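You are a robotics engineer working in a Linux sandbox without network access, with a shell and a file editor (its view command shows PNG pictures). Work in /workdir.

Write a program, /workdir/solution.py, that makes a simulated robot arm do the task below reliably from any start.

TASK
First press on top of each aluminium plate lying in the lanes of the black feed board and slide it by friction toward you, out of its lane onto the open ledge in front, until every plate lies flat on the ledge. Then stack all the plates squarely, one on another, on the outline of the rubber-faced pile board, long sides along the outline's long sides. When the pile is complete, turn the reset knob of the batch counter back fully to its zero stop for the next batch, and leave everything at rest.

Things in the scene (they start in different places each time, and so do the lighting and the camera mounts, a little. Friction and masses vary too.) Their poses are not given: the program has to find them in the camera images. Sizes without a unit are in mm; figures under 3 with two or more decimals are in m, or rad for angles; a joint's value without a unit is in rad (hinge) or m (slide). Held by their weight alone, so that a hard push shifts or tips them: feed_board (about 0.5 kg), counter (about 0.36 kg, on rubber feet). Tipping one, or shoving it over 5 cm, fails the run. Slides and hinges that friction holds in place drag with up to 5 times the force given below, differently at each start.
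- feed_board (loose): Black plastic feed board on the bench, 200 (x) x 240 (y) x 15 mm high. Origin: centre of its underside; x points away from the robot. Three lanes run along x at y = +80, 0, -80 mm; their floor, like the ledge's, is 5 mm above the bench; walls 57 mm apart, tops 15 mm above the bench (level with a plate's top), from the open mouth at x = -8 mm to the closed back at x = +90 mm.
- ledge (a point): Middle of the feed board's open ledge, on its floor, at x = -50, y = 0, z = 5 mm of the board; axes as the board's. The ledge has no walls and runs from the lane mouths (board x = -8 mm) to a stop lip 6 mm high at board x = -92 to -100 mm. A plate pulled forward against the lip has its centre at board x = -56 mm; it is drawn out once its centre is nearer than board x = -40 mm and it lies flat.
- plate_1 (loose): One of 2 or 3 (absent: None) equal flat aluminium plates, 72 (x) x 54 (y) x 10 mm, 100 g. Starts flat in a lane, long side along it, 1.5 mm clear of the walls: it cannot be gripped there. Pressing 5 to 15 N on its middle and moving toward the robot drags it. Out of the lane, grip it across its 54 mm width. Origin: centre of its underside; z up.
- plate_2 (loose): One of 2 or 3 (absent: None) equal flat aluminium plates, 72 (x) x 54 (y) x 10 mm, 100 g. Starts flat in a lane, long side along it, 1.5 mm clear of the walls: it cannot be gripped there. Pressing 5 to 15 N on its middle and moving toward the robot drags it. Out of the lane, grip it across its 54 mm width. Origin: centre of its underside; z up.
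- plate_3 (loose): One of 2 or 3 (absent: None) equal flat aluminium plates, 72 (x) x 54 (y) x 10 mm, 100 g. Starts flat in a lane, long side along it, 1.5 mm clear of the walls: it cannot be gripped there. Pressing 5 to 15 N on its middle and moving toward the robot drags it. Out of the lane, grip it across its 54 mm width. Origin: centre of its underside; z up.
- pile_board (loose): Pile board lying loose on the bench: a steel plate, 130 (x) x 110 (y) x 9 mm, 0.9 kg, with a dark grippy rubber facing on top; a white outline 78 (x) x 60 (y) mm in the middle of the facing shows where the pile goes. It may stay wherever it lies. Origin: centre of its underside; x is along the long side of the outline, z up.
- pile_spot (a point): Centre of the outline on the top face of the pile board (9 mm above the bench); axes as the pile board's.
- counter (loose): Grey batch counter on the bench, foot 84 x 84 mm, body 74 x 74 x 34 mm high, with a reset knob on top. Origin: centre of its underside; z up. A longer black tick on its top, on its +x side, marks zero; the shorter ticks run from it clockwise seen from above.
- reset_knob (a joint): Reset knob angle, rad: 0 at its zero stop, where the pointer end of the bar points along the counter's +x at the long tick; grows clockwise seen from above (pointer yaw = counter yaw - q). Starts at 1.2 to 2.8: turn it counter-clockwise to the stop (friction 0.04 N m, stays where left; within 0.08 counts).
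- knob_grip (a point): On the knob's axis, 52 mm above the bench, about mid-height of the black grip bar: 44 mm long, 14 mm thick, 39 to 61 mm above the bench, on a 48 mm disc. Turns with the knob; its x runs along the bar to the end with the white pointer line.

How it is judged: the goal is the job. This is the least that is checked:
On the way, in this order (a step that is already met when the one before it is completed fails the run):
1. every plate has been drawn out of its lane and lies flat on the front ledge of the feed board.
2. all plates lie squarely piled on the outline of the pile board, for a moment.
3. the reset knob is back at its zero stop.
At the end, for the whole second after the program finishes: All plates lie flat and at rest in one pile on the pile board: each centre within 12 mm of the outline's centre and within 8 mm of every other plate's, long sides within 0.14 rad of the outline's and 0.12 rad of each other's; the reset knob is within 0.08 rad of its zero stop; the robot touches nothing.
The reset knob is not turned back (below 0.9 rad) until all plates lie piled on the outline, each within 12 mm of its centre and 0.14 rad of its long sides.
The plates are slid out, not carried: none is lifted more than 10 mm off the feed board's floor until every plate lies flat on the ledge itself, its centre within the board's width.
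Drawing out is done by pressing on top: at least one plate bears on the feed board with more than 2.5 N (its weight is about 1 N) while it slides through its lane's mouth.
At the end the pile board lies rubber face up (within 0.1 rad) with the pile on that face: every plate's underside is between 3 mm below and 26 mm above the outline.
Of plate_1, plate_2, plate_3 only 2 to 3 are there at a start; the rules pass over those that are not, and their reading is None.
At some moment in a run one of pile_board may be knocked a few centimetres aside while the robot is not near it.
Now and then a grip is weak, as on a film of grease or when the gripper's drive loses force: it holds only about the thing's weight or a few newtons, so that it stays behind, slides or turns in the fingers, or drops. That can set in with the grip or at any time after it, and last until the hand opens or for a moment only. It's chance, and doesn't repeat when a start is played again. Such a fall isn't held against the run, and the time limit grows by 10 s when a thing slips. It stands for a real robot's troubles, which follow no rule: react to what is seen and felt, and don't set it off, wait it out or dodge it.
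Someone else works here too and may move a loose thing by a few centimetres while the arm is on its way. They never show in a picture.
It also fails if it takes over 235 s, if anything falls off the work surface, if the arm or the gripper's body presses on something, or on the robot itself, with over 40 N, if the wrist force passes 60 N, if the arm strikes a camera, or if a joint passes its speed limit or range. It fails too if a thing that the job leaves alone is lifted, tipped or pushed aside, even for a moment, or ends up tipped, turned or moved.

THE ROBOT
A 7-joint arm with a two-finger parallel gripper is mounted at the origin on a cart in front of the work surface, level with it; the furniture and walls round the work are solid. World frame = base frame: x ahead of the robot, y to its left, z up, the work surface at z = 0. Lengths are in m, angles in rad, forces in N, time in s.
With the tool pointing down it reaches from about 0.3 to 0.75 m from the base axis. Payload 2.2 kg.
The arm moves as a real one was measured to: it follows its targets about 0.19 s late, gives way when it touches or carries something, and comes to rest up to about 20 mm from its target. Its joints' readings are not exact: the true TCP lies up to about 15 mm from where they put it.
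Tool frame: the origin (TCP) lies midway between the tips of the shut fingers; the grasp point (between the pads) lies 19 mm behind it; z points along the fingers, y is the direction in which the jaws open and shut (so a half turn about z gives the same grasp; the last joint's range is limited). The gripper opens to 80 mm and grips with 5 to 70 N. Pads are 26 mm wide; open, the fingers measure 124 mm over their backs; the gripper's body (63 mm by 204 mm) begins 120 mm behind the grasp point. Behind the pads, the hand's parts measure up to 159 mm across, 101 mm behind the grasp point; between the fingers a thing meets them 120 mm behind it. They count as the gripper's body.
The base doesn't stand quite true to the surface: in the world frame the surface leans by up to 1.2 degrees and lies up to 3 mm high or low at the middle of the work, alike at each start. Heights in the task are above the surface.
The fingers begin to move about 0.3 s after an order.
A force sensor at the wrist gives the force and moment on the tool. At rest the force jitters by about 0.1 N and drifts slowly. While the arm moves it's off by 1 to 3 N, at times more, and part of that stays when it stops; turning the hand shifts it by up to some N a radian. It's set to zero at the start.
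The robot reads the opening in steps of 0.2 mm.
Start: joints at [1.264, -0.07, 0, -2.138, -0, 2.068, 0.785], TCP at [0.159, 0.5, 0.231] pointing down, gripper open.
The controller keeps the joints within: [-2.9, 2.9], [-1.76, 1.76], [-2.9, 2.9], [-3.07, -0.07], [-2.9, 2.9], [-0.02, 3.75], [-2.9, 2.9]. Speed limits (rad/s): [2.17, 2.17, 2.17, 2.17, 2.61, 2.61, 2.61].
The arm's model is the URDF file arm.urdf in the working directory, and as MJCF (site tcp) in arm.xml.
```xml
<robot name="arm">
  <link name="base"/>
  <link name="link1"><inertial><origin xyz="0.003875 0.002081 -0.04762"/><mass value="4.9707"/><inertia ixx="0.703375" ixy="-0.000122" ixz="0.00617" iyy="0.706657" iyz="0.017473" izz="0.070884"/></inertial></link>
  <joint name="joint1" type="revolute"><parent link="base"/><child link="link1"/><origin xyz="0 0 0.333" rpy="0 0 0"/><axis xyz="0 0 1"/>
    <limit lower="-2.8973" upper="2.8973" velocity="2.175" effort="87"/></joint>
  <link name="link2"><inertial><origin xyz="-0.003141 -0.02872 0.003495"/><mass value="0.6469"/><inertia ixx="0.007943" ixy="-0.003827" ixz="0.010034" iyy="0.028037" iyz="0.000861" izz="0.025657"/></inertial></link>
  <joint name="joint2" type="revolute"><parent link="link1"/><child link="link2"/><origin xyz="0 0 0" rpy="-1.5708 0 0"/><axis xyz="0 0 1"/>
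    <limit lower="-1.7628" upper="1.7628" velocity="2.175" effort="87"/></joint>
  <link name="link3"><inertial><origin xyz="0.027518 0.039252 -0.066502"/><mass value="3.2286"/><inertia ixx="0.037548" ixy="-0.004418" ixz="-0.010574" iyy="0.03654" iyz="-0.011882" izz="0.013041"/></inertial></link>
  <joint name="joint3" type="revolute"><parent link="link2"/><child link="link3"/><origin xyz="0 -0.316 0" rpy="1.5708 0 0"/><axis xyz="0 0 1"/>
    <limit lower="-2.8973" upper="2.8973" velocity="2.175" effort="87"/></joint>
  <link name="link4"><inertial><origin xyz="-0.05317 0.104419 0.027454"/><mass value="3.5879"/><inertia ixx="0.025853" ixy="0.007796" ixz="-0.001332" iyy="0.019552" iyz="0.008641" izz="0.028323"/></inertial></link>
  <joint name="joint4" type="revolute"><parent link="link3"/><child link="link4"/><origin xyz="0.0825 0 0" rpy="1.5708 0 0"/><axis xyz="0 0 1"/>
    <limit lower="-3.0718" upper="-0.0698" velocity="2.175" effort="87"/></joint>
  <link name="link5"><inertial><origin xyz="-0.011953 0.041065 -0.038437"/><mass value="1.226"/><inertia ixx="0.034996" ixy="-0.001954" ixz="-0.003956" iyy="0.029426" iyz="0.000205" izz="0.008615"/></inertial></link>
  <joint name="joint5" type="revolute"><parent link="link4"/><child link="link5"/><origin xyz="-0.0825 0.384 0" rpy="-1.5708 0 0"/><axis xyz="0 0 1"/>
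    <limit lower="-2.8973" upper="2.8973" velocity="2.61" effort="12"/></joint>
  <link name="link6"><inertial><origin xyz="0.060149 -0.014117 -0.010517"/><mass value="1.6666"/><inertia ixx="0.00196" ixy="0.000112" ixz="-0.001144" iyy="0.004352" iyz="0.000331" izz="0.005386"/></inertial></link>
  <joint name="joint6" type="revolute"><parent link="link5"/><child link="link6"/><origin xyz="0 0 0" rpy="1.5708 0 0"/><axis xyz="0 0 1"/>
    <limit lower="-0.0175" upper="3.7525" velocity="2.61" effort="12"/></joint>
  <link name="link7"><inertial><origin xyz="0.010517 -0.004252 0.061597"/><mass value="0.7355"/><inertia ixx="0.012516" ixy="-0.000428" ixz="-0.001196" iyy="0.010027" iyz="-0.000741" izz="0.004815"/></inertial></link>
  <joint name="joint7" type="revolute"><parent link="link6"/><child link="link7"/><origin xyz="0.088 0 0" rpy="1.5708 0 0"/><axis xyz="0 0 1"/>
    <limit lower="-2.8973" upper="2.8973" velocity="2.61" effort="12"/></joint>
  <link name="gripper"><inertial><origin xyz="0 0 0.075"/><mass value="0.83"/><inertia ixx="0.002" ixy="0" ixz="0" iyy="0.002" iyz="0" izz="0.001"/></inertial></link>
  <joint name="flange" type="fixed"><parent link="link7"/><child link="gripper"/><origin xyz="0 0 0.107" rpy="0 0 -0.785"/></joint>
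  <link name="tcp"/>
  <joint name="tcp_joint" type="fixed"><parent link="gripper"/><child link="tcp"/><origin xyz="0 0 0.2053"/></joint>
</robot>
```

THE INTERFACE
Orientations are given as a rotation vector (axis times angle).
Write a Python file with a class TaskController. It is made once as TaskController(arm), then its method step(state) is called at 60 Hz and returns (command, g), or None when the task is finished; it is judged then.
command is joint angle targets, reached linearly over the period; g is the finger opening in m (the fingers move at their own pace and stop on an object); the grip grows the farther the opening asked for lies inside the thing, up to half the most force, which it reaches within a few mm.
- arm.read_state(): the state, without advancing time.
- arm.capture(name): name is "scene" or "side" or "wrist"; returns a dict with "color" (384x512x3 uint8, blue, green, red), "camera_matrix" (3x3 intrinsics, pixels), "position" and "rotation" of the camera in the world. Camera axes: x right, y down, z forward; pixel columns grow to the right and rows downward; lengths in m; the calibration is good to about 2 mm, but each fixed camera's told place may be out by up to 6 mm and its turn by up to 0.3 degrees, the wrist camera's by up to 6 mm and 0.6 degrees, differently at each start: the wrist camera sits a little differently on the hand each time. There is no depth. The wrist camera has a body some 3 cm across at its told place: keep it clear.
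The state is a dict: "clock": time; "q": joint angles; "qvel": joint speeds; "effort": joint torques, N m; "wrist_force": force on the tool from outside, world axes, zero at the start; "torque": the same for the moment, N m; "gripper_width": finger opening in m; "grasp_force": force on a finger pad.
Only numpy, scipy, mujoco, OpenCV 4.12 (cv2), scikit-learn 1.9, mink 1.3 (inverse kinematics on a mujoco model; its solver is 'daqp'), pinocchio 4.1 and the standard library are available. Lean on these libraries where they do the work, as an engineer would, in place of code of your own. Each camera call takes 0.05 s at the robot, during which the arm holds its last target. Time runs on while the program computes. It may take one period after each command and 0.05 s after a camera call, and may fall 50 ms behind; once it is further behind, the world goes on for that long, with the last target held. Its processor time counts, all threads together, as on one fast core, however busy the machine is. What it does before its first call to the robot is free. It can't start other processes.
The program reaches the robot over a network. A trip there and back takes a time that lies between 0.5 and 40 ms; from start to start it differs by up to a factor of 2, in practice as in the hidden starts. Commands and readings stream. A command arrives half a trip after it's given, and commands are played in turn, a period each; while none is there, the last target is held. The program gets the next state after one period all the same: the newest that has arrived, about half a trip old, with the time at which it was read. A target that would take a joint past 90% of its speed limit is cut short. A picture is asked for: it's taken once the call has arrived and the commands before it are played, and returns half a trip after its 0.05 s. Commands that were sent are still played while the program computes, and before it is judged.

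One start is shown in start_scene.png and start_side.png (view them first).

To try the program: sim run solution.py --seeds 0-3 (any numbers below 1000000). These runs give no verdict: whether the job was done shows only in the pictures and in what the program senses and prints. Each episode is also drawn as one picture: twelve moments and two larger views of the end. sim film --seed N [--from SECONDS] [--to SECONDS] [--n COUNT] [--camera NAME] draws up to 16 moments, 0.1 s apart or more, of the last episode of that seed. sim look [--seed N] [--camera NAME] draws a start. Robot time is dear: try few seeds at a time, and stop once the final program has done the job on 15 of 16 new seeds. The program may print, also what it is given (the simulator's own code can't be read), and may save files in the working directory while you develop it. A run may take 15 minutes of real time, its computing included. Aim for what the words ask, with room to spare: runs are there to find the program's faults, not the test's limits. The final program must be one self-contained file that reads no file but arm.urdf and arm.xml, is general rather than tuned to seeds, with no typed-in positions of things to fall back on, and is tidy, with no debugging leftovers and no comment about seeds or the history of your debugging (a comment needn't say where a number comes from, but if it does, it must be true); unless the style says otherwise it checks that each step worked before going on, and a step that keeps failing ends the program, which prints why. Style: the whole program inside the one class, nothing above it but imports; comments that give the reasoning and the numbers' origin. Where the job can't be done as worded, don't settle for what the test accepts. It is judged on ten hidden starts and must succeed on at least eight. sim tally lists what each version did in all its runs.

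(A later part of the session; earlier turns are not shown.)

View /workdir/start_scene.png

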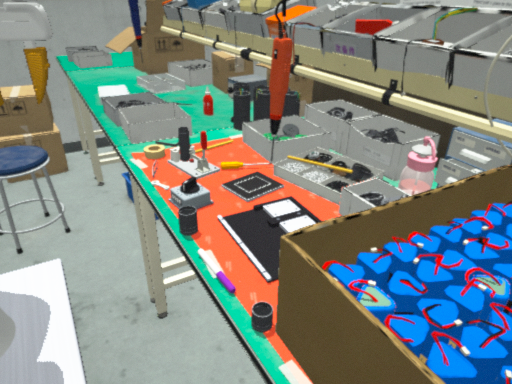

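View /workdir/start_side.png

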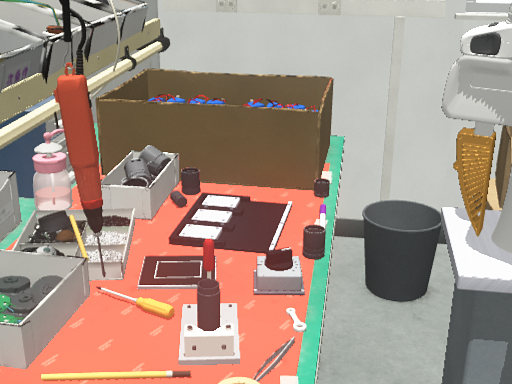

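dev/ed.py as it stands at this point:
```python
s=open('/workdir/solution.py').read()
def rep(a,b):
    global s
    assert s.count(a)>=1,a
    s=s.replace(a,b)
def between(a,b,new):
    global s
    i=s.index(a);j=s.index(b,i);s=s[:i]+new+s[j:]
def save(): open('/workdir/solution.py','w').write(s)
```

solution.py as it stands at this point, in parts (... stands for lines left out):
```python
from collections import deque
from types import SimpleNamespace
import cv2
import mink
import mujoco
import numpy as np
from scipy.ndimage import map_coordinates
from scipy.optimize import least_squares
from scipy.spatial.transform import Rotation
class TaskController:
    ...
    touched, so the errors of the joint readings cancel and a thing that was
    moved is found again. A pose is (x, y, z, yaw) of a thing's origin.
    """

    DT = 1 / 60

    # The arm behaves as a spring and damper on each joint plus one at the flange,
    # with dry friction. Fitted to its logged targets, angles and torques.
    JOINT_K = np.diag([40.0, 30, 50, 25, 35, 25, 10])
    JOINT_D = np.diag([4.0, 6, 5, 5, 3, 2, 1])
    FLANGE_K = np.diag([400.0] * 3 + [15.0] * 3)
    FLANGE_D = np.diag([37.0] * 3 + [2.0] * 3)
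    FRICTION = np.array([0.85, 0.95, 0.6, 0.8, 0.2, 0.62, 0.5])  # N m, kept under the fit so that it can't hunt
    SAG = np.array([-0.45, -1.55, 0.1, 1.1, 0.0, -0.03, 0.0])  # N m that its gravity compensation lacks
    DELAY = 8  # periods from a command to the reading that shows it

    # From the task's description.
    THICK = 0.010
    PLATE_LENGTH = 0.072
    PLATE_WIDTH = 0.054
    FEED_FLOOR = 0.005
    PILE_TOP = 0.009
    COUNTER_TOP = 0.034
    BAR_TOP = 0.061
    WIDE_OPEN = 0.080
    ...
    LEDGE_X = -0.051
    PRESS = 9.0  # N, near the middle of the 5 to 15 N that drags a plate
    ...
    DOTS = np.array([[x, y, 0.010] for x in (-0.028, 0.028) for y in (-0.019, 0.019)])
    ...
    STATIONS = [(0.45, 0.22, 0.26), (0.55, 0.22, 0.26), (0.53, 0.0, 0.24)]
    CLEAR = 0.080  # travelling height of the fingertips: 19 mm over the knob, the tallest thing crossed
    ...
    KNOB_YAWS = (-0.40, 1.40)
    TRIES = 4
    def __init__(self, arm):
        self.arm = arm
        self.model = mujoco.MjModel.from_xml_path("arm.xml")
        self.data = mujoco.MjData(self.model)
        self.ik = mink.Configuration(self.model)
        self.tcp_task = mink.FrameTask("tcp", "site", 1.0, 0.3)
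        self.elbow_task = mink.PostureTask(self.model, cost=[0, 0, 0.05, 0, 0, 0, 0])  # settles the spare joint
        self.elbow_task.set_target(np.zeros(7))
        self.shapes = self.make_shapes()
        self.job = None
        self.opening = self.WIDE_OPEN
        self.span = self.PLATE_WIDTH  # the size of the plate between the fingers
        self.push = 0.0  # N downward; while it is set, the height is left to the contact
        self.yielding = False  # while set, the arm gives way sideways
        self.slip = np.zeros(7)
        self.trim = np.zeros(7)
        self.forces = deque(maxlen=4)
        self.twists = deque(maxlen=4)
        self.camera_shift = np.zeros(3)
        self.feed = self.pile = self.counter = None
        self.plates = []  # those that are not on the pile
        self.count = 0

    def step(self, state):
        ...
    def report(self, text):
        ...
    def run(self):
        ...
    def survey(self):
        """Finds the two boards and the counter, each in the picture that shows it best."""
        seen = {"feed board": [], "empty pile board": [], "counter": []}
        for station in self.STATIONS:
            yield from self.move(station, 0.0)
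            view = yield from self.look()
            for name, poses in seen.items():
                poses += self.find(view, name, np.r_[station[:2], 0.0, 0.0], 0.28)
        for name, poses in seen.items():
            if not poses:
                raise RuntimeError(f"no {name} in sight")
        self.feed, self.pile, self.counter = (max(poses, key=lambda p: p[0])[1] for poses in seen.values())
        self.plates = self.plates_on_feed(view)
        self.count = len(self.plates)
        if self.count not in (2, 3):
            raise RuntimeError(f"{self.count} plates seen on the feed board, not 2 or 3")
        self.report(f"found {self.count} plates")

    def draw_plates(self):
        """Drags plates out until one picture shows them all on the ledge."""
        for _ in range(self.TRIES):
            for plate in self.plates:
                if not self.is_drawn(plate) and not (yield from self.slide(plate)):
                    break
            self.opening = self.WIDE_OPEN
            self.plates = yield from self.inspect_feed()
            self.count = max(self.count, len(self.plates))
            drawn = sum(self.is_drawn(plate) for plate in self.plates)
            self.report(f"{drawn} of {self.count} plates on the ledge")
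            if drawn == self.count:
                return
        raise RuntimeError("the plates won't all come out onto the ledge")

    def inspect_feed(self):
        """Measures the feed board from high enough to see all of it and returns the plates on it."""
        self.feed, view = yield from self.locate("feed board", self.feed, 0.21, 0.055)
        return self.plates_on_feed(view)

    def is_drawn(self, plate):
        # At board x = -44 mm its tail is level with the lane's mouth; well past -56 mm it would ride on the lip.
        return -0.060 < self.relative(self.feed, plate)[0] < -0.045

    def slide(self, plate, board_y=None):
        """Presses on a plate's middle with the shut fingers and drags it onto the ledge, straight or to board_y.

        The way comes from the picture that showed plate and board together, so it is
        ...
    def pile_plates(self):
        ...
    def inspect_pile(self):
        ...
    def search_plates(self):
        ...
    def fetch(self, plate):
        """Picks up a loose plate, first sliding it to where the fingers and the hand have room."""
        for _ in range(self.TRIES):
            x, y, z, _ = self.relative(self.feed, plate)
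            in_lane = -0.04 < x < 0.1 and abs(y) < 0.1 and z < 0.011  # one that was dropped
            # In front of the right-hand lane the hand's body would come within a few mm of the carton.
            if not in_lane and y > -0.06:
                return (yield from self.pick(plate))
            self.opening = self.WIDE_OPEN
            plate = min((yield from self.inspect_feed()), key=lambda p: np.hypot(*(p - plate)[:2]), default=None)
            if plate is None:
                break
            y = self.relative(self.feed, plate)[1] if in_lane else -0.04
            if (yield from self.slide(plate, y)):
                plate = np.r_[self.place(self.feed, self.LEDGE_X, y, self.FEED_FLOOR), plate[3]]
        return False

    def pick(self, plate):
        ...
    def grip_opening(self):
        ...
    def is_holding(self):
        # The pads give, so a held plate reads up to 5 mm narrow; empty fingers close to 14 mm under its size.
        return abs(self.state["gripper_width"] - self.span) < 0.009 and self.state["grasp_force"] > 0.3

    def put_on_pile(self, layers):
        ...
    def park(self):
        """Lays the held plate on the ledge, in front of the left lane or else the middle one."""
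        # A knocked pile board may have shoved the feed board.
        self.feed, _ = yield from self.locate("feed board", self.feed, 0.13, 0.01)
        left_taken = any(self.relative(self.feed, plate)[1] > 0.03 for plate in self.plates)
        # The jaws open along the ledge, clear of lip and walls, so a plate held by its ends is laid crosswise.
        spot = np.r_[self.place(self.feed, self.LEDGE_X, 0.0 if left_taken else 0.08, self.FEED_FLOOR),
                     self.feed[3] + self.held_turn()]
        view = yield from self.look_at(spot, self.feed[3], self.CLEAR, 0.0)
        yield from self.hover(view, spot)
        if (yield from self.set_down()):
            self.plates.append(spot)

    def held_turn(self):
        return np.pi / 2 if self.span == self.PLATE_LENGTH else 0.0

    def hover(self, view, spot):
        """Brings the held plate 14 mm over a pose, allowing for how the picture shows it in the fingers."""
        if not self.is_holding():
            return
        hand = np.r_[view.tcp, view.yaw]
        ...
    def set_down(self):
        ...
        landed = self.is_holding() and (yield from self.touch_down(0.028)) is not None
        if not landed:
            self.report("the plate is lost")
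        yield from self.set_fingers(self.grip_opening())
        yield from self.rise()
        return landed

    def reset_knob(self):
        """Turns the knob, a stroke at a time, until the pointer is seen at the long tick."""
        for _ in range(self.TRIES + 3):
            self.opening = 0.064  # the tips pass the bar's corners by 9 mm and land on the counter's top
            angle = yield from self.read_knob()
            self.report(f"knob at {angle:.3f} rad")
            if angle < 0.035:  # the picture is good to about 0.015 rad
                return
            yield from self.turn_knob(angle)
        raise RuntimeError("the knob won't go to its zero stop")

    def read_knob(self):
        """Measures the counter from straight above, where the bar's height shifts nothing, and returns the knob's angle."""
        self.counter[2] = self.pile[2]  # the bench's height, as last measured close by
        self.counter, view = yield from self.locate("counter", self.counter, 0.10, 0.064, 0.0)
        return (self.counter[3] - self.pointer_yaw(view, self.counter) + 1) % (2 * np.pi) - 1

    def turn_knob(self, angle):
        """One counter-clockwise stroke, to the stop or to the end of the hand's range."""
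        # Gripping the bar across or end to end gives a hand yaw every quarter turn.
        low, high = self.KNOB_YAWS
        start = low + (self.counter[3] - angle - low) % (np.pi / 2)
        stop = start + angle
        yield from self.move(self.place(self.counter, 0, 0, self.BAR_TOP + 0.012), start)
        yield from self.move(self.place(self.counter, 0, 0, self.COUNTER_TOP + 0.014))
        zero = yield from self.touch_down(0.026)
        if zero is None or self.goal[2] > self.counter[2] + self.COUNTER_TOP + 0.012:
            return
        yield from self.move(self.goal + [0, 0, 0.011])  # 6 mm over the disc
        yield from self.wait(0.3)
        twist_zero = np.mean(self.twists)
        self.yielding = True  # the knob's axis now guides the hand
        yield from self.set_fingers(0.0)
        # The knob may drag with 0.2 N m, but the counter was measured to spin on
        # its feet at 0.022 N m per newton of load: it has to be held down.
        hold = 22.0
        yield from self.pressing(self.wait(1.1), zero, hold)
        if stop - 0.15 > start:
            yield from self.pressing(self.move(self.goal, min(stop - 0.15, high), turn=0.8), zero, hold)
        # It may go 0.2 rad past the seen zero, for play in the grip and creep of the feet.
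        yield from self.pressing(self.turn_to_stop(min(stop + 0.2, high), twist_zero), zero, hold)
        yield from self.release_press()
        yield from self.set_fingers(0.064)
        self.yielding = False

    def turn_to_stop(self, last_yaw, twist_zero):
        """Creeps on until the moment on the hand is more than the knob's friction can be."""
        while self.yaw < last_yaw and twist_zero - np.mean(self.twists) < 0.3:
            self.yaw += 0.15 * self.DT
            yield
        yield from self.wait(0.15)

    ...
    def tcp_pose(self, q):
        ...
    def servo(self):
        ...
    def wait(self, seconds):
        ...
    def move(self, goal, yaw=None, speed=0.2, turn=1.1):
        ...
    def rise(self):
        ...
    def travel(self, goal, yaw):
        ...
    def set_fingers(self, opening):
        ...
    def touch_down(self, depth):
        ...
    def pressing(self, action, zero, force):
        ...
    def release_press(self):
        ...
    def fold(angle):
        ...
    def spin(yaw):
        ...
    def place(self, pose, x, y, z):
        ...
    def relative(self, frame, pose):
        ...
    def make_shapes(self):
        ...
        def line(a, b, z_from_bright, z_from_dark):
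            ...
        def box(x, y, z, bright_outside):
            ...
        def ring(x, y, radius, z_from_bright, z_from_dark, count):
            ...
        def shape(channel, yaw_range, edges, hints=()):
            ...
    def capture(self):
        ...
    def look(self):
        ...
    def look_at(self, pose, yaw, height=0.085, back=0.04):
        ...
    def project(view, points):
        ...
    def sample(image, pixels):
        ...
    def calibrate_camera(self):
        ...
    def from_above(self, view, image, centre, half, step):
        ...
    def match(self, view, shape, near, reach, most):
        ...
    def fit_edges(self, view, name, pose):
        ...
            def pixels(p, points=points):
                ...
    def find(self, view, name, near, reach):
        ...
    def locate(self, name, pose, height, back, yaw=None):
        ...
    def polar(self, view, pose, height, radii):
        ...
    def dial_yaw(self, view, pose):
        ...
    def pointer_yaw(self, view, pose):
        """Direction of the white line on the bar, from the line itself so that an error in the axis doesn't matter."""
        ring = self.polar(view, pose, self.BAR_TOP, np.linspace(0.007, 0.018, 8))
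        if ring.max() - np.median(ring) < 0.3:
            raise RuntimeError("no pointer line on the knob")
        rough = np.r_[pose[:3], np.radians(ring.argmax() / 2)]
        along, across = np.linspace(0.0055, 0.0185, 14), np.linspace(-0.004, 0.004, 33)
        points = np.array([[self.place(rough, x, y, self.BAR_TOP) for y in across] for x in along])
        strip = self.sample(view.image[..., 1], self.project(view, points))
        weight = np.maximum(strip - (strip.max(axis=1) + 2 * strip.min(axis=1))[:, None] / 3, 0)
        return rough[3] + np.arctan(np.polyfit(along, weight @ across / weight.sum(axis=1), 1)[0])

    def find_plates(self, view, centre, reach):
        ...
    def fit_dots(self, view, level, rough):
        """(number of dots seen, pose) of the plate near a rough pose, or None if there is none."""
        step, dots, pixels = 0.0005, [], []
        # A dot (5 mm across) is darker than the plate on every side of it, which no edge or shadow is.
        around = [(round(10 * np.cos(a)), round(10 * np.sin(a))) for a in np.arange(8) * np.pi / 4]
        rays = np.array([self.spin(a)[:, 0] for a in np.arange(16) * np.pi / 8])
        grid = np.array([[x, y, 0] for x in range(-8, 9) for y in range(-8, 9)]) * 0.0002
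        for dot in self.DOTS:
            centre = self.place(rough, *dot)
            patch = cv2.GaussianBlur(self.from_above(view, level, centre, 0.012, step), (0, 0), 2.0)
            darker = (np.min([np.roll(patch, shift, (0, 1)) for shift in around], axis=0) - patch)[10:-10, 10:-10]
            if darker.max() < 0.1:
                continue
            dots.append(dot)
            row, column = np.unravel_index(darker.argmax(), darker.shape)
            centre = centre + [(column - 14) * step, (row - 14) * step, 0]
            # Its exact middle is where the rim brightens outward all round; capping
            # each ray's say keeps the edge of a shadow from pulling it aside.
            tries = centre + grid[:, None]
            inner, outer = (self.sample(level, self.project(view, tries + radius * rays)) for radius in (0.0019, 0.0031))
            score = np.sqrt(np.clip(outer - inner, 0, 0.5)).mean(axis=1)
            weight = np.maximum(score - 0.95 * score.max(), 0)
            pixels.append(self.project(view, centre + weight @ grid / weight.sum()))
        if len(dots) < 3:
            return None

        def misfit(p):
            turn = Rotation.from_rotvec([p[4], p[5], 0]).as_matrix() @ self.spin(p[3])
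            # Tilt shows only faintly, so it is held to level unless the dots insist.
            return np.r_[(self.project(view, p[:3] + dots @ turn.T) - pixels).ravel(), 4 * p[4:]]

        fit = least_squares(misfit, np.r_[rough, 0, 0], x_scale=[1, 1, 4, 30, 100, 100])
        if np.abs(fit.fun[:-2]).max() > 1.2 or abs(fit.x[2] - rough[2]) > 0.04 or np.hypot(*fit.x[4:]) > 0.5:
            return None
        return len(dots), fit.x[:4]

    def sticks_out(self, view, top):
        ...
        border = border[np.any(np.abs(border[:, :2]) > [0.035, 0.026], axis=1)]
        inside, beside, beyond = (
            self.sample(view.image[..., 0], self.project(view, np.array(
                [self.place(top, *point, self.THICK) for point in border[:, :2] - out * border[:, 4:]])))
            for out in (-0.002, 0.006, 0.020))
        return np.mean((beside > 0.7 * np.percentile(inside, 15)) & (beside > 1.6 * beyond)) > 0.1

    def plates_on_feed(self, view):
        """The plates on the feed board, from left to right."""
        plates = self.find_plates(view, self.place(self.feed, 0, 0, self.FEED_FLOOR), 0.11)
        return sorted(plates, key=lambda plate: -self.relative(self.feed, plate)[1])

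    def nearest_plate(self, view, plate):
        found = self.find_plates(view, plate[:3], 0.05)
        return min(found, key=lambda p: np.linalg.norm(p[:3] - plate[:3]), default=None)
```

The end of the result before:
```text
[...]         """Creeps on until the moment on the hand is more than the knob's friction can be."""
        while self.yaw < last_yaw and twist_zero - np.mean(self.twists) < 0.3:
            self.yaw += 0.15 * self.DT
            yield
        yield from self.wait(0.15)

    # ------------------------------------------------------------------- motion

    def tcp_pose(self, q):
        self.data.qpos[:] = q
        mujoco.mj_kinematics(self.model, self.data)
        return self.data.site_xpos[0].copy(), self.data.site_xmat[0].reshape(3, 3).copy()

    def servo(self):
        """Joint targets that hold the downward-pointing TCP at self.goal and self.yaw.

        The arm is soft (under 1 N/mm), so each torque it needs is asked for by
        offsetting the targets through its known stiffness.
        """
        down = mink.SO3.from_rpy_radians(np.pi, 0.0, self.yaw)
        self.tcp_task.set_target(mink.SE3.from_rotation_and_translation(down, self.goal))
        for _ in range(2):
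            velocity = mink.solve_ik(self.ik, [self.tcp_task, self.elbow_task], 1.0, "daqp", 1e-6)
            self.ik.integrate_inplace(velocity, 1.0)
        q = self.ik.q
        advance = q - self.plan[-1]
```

```bash
cd /workdir/dev; python - <<'E'
from ed import *
rep("with dry friction. Fitted to its logged targets, angles and torques.","with dry friction. The values were matched to logs of its targets, angles and torques.")
rep("# N m, kept under the fit so that it can't hunt","# N m, a little under the logs', or it would hunt")
between("        self.plates = self.plates_on_feed(view)\n        self.count","    def is_drawn",'''
    def draw_plates(self):
        """Drags plates out until one picture shows them all on the ledge."""
        for _ in range(self.TRIES + 1):
            self.plates = yield from self.inspect_feed()
            self.count = max(self.count, len(self.plates), 2)  # there are 2 or 3
            inside = [plate for plate in self.plates if not self.is_drawn(plate)]
            self.report(f"{len(self.plates) - len(inside)} of {self.count} plates on the ledge")
            if len(self.plates) == self.count and not inside:
                return
            for plate in inside:
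                if not (yield from self.slide(plate)):
                    break
        raise RuntimeError("the plates won't all come out onto the ledge")

    def inspect_feed(self):
        """Measures the feed board from high enough to see all of it; returns the plates on it from left to right."""
        self.opening = self.WIDE_OPEN
        self.feed, view = yield from self.locate("feed board", self.feed, 0.21, 0.055)
        plates = self.find_plates(view, self.place(self.feed, 0, 0, self.FEED_FLOOR), 0.11)
        return sorted(plates, key=lambda plate: -self.relative(self.feed, plate)[1])

''')
between("    def plates_on_feed","    def nearest_plate","")
rep("""            self.opening = self.WIDE_OPEN
            plate = min((yield""","            plate = min((yield")
rep("""self.span) < 0.009 and self.state["grasp_force"] > 0.3""","self.span) < 0.009")
rep("""        # A knocked pile board may have shoved the feed board.
        self.feed, _ = yield from self.locate("feed board", self.feed, 0.13, 0.01)
        left_taken = any(self.relative(self.feed, plate)[1] > 0.03 for plate in self.plates)
""","""        # A knocked pile board may have shoved the feed board, and the plates on it.
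        others = [self.relative(self.feed, plate) for plate in self.plates]
        self.feed, _ = yield from self.locate("feed board", self.feed, 0.13, 0.01)
        self.plates = [np.r_[self.place(self.feed, x, y, z), self.feed[3] + yaw] for x, y, z, yaw in others]
        left_taken = any(0.03 < y < 0.14 for _, y, _, _ in others)
""")
rep("""    def held_turn(self):
""","""    def held_turn(self):
        \"\"\"Yaw of a plate's long side against the hand, in the grip that is in use.\"\"\"
""")
between("    def reset_knob","    def read_knob",'''    def reset_knob(self):
        """Turns the knob, a stroke at a time, until the pointer is seen at the long tick."""
        felt_stop = False
        for _ in range(self.TRIES + 3):
            self.opening = self.KNOB_OPEN
            angle = yield from self.read_knob()
            self.report(f"knob at {angle:.3f} rad")
            # Readings of a knob on its stop scatter by about 0.015 rad.
            if angle < (0.05 if felt_stop else 0.015):
                return
            felt_stop = yield from self.turn_knob(angle)
        raise RuntimeError("the knob won't go to its zero stop")

''')
rep("    TRIES = 4\n","    KNOB_OPEN = 0.064  # the tips pass the bar's corners by 9 mm and land on the counter's top\n    TRIES = 4\n")
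rep("self.set_fingers(0.064)\n        self.yielding = False\n","self.set_fingers(self.KNOB_OPEN)\n        self.yielding = False\n        return felt_stop\n")
rep('''"""Measures the counter from straight above, where the bar's height shifts nothing, and returns the knob's angle."""''','''"""The knob's angle, measured from straight above, where the bar's height shifts nothing."""''')
rep('''to the stop or to the end of the hand's range."""''','''to the end of the hand's range or (True) until the stop is felt."""''')
rep("""self.COUNTER_TOP + 0.012:
            return
""","""self.COUNTER_TOP + 0.012:
            return False
""")
rep("        yield from self.pressing(self.turn_to_stop(","        felt_stop = yield from self.pressing(self.turn_to_stop(")
rep("""        while self.yaw < last_yaw and twist_zero - np.mean(self.twists) < 0.3:
            self.yaw += 0.15 * self.DT
            yield
        yield from self.wait(0.15)
""","""        for yaw in np.arange(self.yaw, last_yaw + self.DELAY * 0.15 * self.DT, 0.15 * self.DT):
            self.yaw = min(yaw, last_yaw)
            yield
            if twist_zero - np.mean(self.twists) > 0.3:
                return True
        return False
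""")
rep("""        for yaw in np.arange(self.yaw, last_yaw + self.DELAY * 0.15 * self.DT, 0.15 * self.DT):
""","""        pace = 0.15 * self.DT
        for yaw in np.arange(self.yaw, last_yaw + self.DELAY * pace, pace):
""")
rep("""            weight = np.maximum(score - 0.95 * score.max(), 0)
""","""            weight = np.maximum(score - 0.95 * score.max(), 1e-9)
""")
rep("weight = np.maximum(strip - (strip.max(axis=1) + 2 * strip.min(axis=1))[:, None] / 3, 0)","weight = np.maximum(strip - (strip.max(axis=1) + 2 * strip.min(axis=1))[:, None] / 3, 1e-9)")
save()
E
cd ..; awk 'length>120{print FILENAME": "FNR}' solution.py; sed -n '425,$p' solution.py
```

```text
solution.py: 546
solution.py: 651
solution.py: 667
solution.py: 790
        advance = q - self.plan[-1]
        inertia = np.zeros(7)
        mujoco.mj_makeM(self.model, self.ik.data)
        mujoco.mj_mulM(self.model, self.ik.data, inertia, (advance - self.plan[-1] + self.plan[-2]) / self.DT**2)
        self.plan.append(q)

        flange, tip = np.zeros((6, 7)), np.zeros((6, 7))
        mujoco.mj_jacBody(self.model, self.ik.data, flange[:3], flange[3:], self.model.body("gripper").id)
        mujoco.mj_jacSite(self.model, self.ik.data, tip[:3], tip[3:], 0)
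        stiffness = self.JOINT_K + flange.T @ self.FLANGE_K @ flange
        damping = self.JOINT_D + flange.T @ self.FLANGE_D @ flange

        # In a fast move the error is mostly the uncertain delay, so it counts for less.
        error = (self.plan[0] - self.state["q"]) / (1 + (np.abs(q - self.plan[0]).max() / 0.02) ** 2)
        free = [0, 1, 2] if self.yielding else [2] if self.push else []
        error -= np.linalg.pinv(tip)[:, free] @ (tip[free] @ error)
        # Friction is met in the direction a joint is going, or still has to go; an integrator takes the rest.
        self.slip = np.clip(self.slip + (advance + 4.0 * self.DT * error) / 0.0007, -1, 1)
        most = 3 * self.FRICTION + 0.5
        self.trim = np.clip(self.trim + 1.5 * self.DT * stiffness @ error, -most, most)
        torque = (self.SAG + self.FRICTION * self.slip + self.trim + np.clip(inertia, -8, 8)
                  + damping @ advance / self.DT - self.push * tip[2])
        return q + np.linalg.solve(stiffness, torque)

    def wait(self, seconds):
        for _ in range(round(seconds / self.DT)):
            yield

    def move(self, goal, yaw=None, speed=0.2, turn=1.1):
        """A straight minimum-jerk move; speed (m/s) and turn (rad/s) limit its averages."""
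        start, first = self.goal, self.yaw
        way, swing = np.asarray(goal) - start, 0.0 if yaw is None else yaw - first
        length = np.linalg.norm(way)
        # The square roots keep the accelerations of short moves gentle.
        seconds = max(length / speed, abs(swing) / turn, 0.2 + 2.2 * np.sqrt(length), 0.2 + 0.8 * np.sqrt(abs(swing)))
        for u in np.linspace(0, 1, round(seconds / self.DT) + 1)[1:]:
            share = u**3 * (10 - 15 * u + 6 * u * u)
            self.goal, self.yaw = start + share * way, first + share * swing
            yield

    def rise(self):
        height = self.CLEAR + (0.0 if self.feed is None else self.feed[2])
        if self.goal[2] < height - 0.01:
            yield from self.move([*self.goal[:2], height])

    def travel(self, goal, yaw):
        yield from self.rise()
        yield from self.move(goal, yaw)

    def set_fingers(self, opening):
        self.opening = opening
        yield from self.wait(0.5)  # they start 0.3 s late
        widths = deque(maxlen=10)
        for _ in self.wait(2.0):
            widths.append(self.state["gripper_width"])
            if len(widths) == widths.maxlen and np.ptp(widths) < 0.0003:
                return
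            yield

    def touch_down(self, depth):
        """Descends at 20 mm/s. Returns the force sensor's zero on contact, None if there is none within depth."""
        yield from self.wait(0.25)
        zero = np.mean(self.forces)
        floor, speed, rest = self.goal[2] - depth, 0.0, self.DELAY + 4
        while rest:
            speed = min(speed + 0.1 * self.DT, 0.02)
            self.goal = np.r_[self.goal[:2], max(self.goal[2] - speed * self.DT, floor)]
            rest -= self.goal[2] == floor
            yield
            if np.mean(self.forces) - zero > 3.5:  # the sensor errs by up to 3 N in motion
                yield from self.move([*self.goal[:2], self.tcp_pose(self.state["q"])[0][2]])
                return zero
        return None

    def pressing(self, action, zero, force):
        """Runs an action while the wrist sensor holds the downward force."""
        while True:
            try:
                next(action)
            except StopIteration as end:
                return end.value
            change = 1.5 * (force - (np.mean(self.forces) - zero)) if self.push > force - 3 else 25.0
            self.push = min(self.push + change * self.DT, force + 5)
            yield

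    def release_press(self):
        for push in np.linspace(self.push, 0.0, 15):
            self.push = push
            yield

    # ----------------------------------------------------------------- geometry

    @staticmethod
    def fold(angle):
        """The same direction of a long side, within a quarter turn of zero."""
        return (angle + np.pi / 2) % np.pi - np.pi / 2

    @staticmethod
    def spin(yaw):
        cos, sin = np.cos(yaw), np.sin(yaw)
        return np.array([[cos, -sin, 0], [sin, cos, 0], [0, 0, 1]])

    def place(self, pose, x, y, z):
        """World position of a point given in a thing's frame."""
        return pose[:3] + self.spin(pose[3]) @ [x, y, z]

    def relative(self, frame, pose):
        """A pose as seen from another."""
        return np.r_[self.spin(frame[3]).T @ (pose[:3] - frame[:3]), pose[3] - frame[3]]

    # ------------------------------------------------------------------- vision

    def make_shapes(self):
        """Each thing as points on its brightness edges, which unlike colours survive shadow and haze."""

        def line(a, b, z_from_bright, z_from_dark):
            # The bright side is on the right going from a to b. A side face moves the
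            # visible edge to its foot, so the height depends on where the camera is.
            a, b = np.array(a, float), np.array(b, float)
            length = np.linalg.norm(b - a)
            normal = np.array([b[1] - a[1], a[0] - b[0]]) / length
            return [[*(a + (b - a) * u / length), z_from_bright, z_from_dark, *normal] for u in np.arange(4, length - 3, 3)]

        def box(x, y, z, bright_outside):
            corners = [(x, -y), (x, y), (-x, y), (-x, -y)][:: 1 if bright_outside else -1]
            return [p for i in range(4) for p in line(corners[i - 1], corners[i], z, z)]

        def ring(x, y, radius, z_from_bright, z_from_dark, count):
            angles = np.linspace(0, 2 * np.pi, count, endpoint=False)
            return [[x + radius * c, y + radius * s, z_from_bright, z_from_dark, c, s]
                    for c, s in zip(np.cos(angles), np.sin(angles))]

        def shape(channel, yaw_range, edges, hints=()):
            # Hints help to tell the thing from clutter but are too loose to measure by.
            scale = [1e-3] * 4 + [1, 1]
            return SimpleNamespace(channel=channel, yaw_range=yaw_range, edges=np.reshape(edges, (-1, 6)) * scale,
                                   template=np.array([*edges, *hints]) * scale)

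        # Sizes in mm. Black things stand out from the red mat in the red channel, grey ones in the blue.
        blue, red = 0, 2
        feed = (line((100, -120), (100, 120), 0, 15) + line((-92, 120), (-92, -120), 11, 5)
                + line((100, 120), (-8, 120), 0, 15) + line((-8, 120), (-92, 120), 0, 5)
                + line((-8, -120), (100, -120), 0, 15) + line((-92, -120), (-8, -120), 0, 5))
        facing = box(62.5, 52.5, 9, True)  # the pictures show a bright steel rim round the rubber
        dots = [p for x, y, _ in self.DOTS * 1e3 for p in ring(x, y, 2.8, 10, 10, 8)]
        return {
            "feed board": shape(red, 0.6, feed),
            "pile board": shape(red, 0.7, facing),
            "empty pile board": shape(red, np.pi / 2, facing, box(41, 32, 9, False) + box(37, 28, 9, True)),
            "counter": shape(blue, np.pi / 4, ring(0, 0, 24, 34, 39, 72), box(37, 37, 34, False)),
            "plate": shape(blue, np.pi / 2, [], box(36, 27, 10, False) + dots),
        }

    def capture(self):
        shot = self.arm.capture("wrist")
        tcp, hand = self.tcp_pose(self.arm.read_state()["q"])
        view = SimpleNamespace(
            image=shot["color"].astype(np.float32), matrix=shot["camera_matrix"], tcp=tcp, hand=hand,
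            yaw=np.arctan2(hand[1, 0], hand[0, 0]), position=shot["position"] + hand @ self.camera_shift,
            rotation=Rotation.from_rotvec(shot["rotation"]).as_matrix())
        # What the fingers hide: a wedge each, with a margin round the outline they show in the pictures.
        hidden = np.zeros(view.image.shape[:2], np.uint8)
        for side in (-1, 1):
            wedge = [[x, side * (self.state["gripper_width"] / 2 + y), z] for x in (-0.016, 0.016)
                     for y, z in ((-0.002, 0.002), (0.004, 0.002), (0.028, -0.04), (0.05, -0.12), (-0.002, -0.12))]
            corners = self.project(view, tcp + np.array(wedge) @ hand.T).astype(np.int32)
            cv2.fillConvexPoly(hidden, cv2.convexHull(corners), 1)
        view.clear = 1 - hidden
        return view

    def look(self):
        yield from self.wait(0.45)  # the arm's lag, and a moment to settle
        return self.capture()

    def look_at(self, pose, yaw, height=0.085, back=0.04):
        """A picture of a thing from above, with the fingers stood back so that they don't hide it."""
        spot = self.place(np.r_[pose[:2], self.feed[2], yaw], -back, 0, height)
        yield from self.travel(spot, yaw)
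        return (yield from self.look())

    @staticmethod
    def project(view, points):
        rays = (points - view.position) @ view.rotation @ view.matrix.T
        return rays[..., :2] / rays[..., 2:]

    @staticmethod
    def sample(image, pixels):
        return map_coordinates(image, [pixels[..., 1], pixels[..., 0]], order=1)

    def calibrate_camera(self):
        """Finds where the camera really sits on the hand from the four corners of the open fingertips."""
        view = self.capture()
        fine = 4  # enlargement, for corners between pixels
        blue, _, red = cv2.split(cv2.resize(view.image, None, fx=fine, fy=fine))
        # At the start the ochre fingers are seen against the grey floor.
        rows, columns = np.nonzero((red - blue) / (red + blue + 10) > 0.25)
        ochre = (np.c_[columns, rows] + 0.5) / fine - 0.5
        tips, pixels = [], []
        for side in (-1, 1):
            for x, downward in ((0.013, -1.0), (-0.013, 0.25)):
                tips.append(view.tcp + view.hand @ [x, side * self.state["gripper_width"] / 2, 0])
                near = ochre[np.abs(ochre - self.project(view, tips[-1])).max(axis=1) < 30]
                if not len(near):
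                    raise RuntimeError("the fingertips are not in the wrist picture")
                reach = near @ [-side, downward]
                pixels.append(near[reach > reach.max() - 0.5].mean(axis=0))
        fit = least_squares(lambda shift: (self.project(view, tips - view.hand @ shift) - pixels).ravel(), np.zeros(3))
        if np.abs(fit.fun).max() > 4:
            raise RuntimeError("the fingertips don't look as expected")
        self.camera_shift = fit.x

    def from_above(self, view, image, centre, half, step):
        """Resamples a picture onto the level square round centre: columns along x, rows along y."""
        count = round(half / step)
        plane = np.c_[[step, 0, 0], [0, step, 0], centre - [count * step, count * step, 0] - view.position]
        return cv2.warpPerspective(image, view.matrix @ view.rotation.T @ plane, (2 * count + 1,) * 2,
                                   flags=cv2.WARP_INVERSE_MAP | cv2.INTER_LINEAR)

    def match(self, view, shape, near, reach, most):
        """The best few rough (score, pose) of a shape within reach of a pose; a perfect match scores 1."""
        centre = near[:3]
        points, normals = shape.template[:, :2], shape.template[:, 4:]
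        radius = np.linalg.norm(points, axis=1).max()
        step = 0.003 if radius > 0.1 else 0.0015
        size, span = int(radius / step) + 2, round(reach / step)
        square = centre + [0, 0, shape.template[:, 3].mean()], (size + span) * step, step
        level = np.log(cv2.GaussianBlur(self.from_above(view, view.image[..., shape.channel], *square), (0, 0), 1.0) + 10)
        clear = cv2.erode(self.from_above(view, view.clear, *square), np.ones((5, 5)))
        slope = np.dstack(np.gradient(level)[::-1])
        slope *= (clear / (np.linalg.norm(slope, axis=2) + 0.04))[..., None]  # direction counts, strength hardly
        yaws = near[3] + np.arange(-shape.yaw_range, shape.yaw_range, 2 * step / radius)
        scores = []
        for yaw in yaws:
            turn = self.spin(yaw)[:2, :2]
            template = np.zeros((2 * size + 1, 2 * size + 1, 2), np.float32)
            columns, rows = np.round(points @ turn.T / step + size).astype(int).T
            np.add.at(template, (rows, columns), normals @ turn.T / len(points))
            scores.append(cv2.matchTemplate(slope, template, cv2.TM_CCORR))
        best, best_yaw = np.max(scores, axis=0), yaws[np.argmax(scores, axis=0)]
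        found = []
        for _ in range(most):
            _, score, _, (column, row) = cv2.minMaxLoc(best)
            found.append((score, np.r_[centre + [(column - span) * step, (row - span) * step, 0], best_yaw[row, column]]))
            cv2.circle(best, (column, row), round(0.012 / step), 0, -1)
        return [(score, pose) for score, pose in found if score > 0.25]

    def fit_edges(self, view, name, pose):
        """Refines a pose on the picture's edges; also returns the share of visible points that agree."""
        shape = self.shapes[name]
        # The counter's disc gives no yaw and is too small to give its distance: those two are held.
        prior = np.array([0, 0, 1e4, 1e3] if name == "counter" else [0, 0, 50, 1])
        first, edges, image = pose, shape.edges, view.image[..., shape.channel]
        for reach in (7, 4, 2.5):  # pixels searched across each edge
            eye = self.relative(pose, np.r_[view.position, 0])[:2]
            from_bright = np.sum((eye - edges[:, :2]) * edges[:, 4:], axis=1) > 0
            points = np.c_[edges[:, :2], np.where(from_bright, edges[:, 2], edges[:, 3])]

            def pixels(p, points=points):
                return self.project(view, p[:3] + points @ self.spin(p[3]).T)

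            at = pixels(pose)
            across = pixels(pose, points + np.c_[edges[:, 4:] * 1e-3, np.zeros(len(edges))]) - at
            across /= np.linalg.norm(across, axis=1, keepdims=True)
            offsets = np.arange(-reach - 1, reach + 1.1, 0.25)
            probes = at[:, None] + offsets[:, None] * across[:, None]
            visible = self.sample(view.clear, probes).min(axis=1) > 0
            profile = self.sample(image, probes)
            rise = profile[:, 8:] - profile[:, :-8]
            peak, each = rise.argmax(axis=1), np.arange(len(edges))
            use = visible & (rise[each, peak] > 0.25 * profile[each, peak] + 5)
            if use.sum() < 0.25 * len(edges):
                return pose, 0.0
            seen = at + offsets[peak + 4, None] * across
            fit = least_squares(lambda p: np.r_[np.sum((pixels(p) - seen) * across, axis=1)[use], prior * (p - first)],
                                pose, loss="cauchy", f_scale=reach / 5, x_scale=[1, 1, 4, 10])
            pose = fit.x
        return pose, np.sum(np.abs(fit.fun[:-4]) < 1.2) / visible.sum()

    def find(self, view, name, near, reach):
        """(score, pose) of each credible sighting of a board or the counter, the best first."""
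        found = []
        for score, pose in self.match(view, self.shapes[name], near, reach, 3):
            pose, agreement = self.fit_edges(view, name, pose)
            if agreement < 0.6 or abs(pose[2] - near[2]) > 0.02:
                continue
            if name == "counter":
                pose[3] = self.dial_yaw(view, pose)
            if score * agreement > 0.32 and not np.isnan(pose[3]):
                found.append((score * agreement, pose))
        return sorted(found, key=lambda sighting: -sighting[0])

    def locate(self, name, pose, height, back, yaw=None):
        """Goes to look at a thing, following it if it was moved; returns its pose and the picture."""
        lift = 0.0
        for _ in range(2 * self.TRIES):
            view = yield from self.look_at(pose, pose[3] if yaw is None else yaw, height + lift, back)
            found = self.find(view, name, pose, 0.17 if lift else 0.06)
            if found:
                before, pose = pose, found[0][1]
                if not lift and np.hypot(*(pose - before)[:2]) < 0.015:
                    return pose, view
            lift = 0.0 if found else min(lift + 0.08, 0.29 - height)  # from higher up more of the bench shows
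        raise RuntimeError(f"the {name} is no longer to be seen")

    def polar(self, view, pose, height, radii):
        """Log brightness round the knob's axis, averaged over the radii, for each half degree."""
        angles = np.radians(np.arange(0, 360, 0.5))
        points = pose[:3] + [0, 0, height] + np.multiply.outer(radii, np.c_[np.cos(angles), np.sin(angles), 0 * angles])
        return np.log(self.sample(view.image[..., 1], self.project(view, points)) + 10).mean(axis=0)

    def dial_yaw(self, view, pose):
        """The counter's yaw from its dial, or NaN if there is none.

        The pictures show 12 ticks, 20 degrees apart on a radius of 29 to 33 mm; the first is the zero.
        """
        ring = self.polar(view, pose, self.COUNTER_TOP, np.linspace(0.030, 0.032, 3))
        darker = np.clip(np.minimum(np.roll(ring, 10), np.roll(ring, -10)) - ring, -0.1, 0.5)
        comb = np.mean([np.roll(darker, 40 * tick) for tick in range(12)], axis=0)
        # The comb fits nearly as well one tick on; the square body's own yaw rules that out.
        comb[np.cos(4 * (np.radians(np.arange(720) / 2) - pose[3])) < np.cos(4 * 0.14)] = 0
        best = comb.argmax()
        return np.radians((best / 2 + 180) % 360 - 180) if comb[best] > 0.06 else np.nan

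    def pointer_yaw(self, view, pose):
        """Direction of the white line on the bar, from the line itself so that an error in the axis doesn't matter."""
        ring = self.polar(view, pose, self.BAR_TOP, np.linspace(0.007, 0.018, 8))
        if ring.max() - np.median(ring) < 0.3:
            raise RuntimeError("no pointer line on the knob")
        rough = np.r_[pose[:3], np.radians(ring.argmax() / 2)]
        along, across = np.linspace(0.0055, 0.0185, 14), np.linspace(-0.004, 0.004, 33)
        points = np.array([[self.place(rough, x, y, self.BAR_TOP) for y in across] for x in along])
        strip = self.sample(view.image[..., 1], self.project(view, points))
        weight = np.maximum(strip - (strip.max(axis=1) + 2 * strip.min(axis=1))[:, None] / 3, 1e-9)
        return rough[3] + np.arctan(np.polyfit(along, weight @ across / weight.sum(axis=1), 1)[0])

    def find_plates(self, view, centre, reach):
        """The pose of each plate whose dots show: unlike its edges, they tell a top plate from those beneath."""
        level = np.log(view.image[..., 0] + 10)
        roughs = self.match(view, self.shapes["plate"], np.r_[centre, 0.0], reach, 8)
        fits = [fit for _, rough in roughs if (fit := self.fit_dots(view, level, rough))]
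        plates = []
        for _, plate in sorted(fits, key=lambda fit: -fit[0]):
            if all(np.linalg.norm(plate[:3] - other[:3]) > 0.025 for other in plates):
                plates.append(plate)
        return plates

    def fit_dots(self, view, level, rough):
        """(number of dots seen, pose) of the plate near a rough pose, or None if there is none."""
        step, dots, pixels = 0.0005, [], []
        # A dot (5 mm across) is darker than the plate on every side of it, which no edge or shadow is.
        around = [(round(10 * np.cos(a)), round(10 * np.sin(a))) for a in np.arange(8) * np.pi / 4]
        rays = np.array([self.spin(a)[:, 0] for a in np.arange(16) * np.pi / 8])
        grid = np.array([[x, y, 0] for x in range(-8, 9) for y in range(-8, 9)]) * 0.0002
        for dot in self.DOTS:
            centre = self.place(rough, *dot)
            patch = cv2.GaussianBlur(self.from_above(view, level, centre, 0.012, step), (0, 0), 2.0)
            darker = (np.min([np.roll(patch, shift, (0, 1)) for shift in around], axis=0) - patch)[10:-10, 10:-10]
            if darker.max() < 0.1:
                continue
            dots.append(dot)
            row, column = np.unravel_index(darker.argmax(), darker.shape)
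            centre = centre + [(column - 14) * step, (row - 14) * step, 0]
            # Its exact middle is where the rim brightens outward all round; capping
            # each ray's say keeps the edge of a shadow from pulling it aside.
            tries = centre + grid[:, None]
            inner, outer = (self.sample(level, self.project(view, tries + radius * rays)) for radius in (0.0019, 0.0031))
            score = np.sqrt(np.clip(outer - inner, 0, 0.5)).mean(axis=1)
            weight = np.maximum(score - 0.95 * score.max(), 1e-9)
            pixels.append(self.project(view, centre + weight @ grid / weight.sum()))
        if len(dots) < 3:
            return None

        def misfit(p):
            turn = Rotation.from_rotvec([p[4], p[5], 0]).as_matrix() @ self.spin(p[3])
            # Tilt shows only faintly, so it is held to level unless the dots insist.
            return np.r_[(self.project(view, p[:3] + dots @ turn.T) - pixels).ravel(), 4 * p[4:]]

        fit = least_squares(misfit, np.r_[rough, 0, 0], x_scale=[1, 1, 4, 30, 100, 100])
        if np.abs(fit.fun[:-2]).max() > 1.2 or abs(fit.x[2] - rough[2]) > 0.04 or np.hypot(*fit.x[4:]) > 0.5:
            return None
        return len(dots), fit.x[:4]

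    def sticks_out(self, view, top):
        """Whether a plate lower in the pile shows 6 mm outside the top one, where only dark rubber should."""
        border = self.shapes["plate"].template
        border = border[np.any(np.abs(border[:, :2]) > [0.035, 0.026], axis=1)]
        inside, beside, beyond = (
            self.sample(view.image[..., 0], self.project(view, np.array(
                [self.place(top, *point, self.THICK) for point in border[:, :2] - out * border[:, 4:]])))
            for out in (-0.002, 0.006, 0.020))
        return np.mean((beside > 0.7 * np.percentile(inside, 15)) & (beside > 1.6 * beyond)) > 0.1

    def nearest_plate(self, view, plate):
        found = self.find_plates(view, plate[:3], 0.05)
        return min(found, key=lambda p: np.linalg.norm(p[:3] - plate[:3]), default=None)
```

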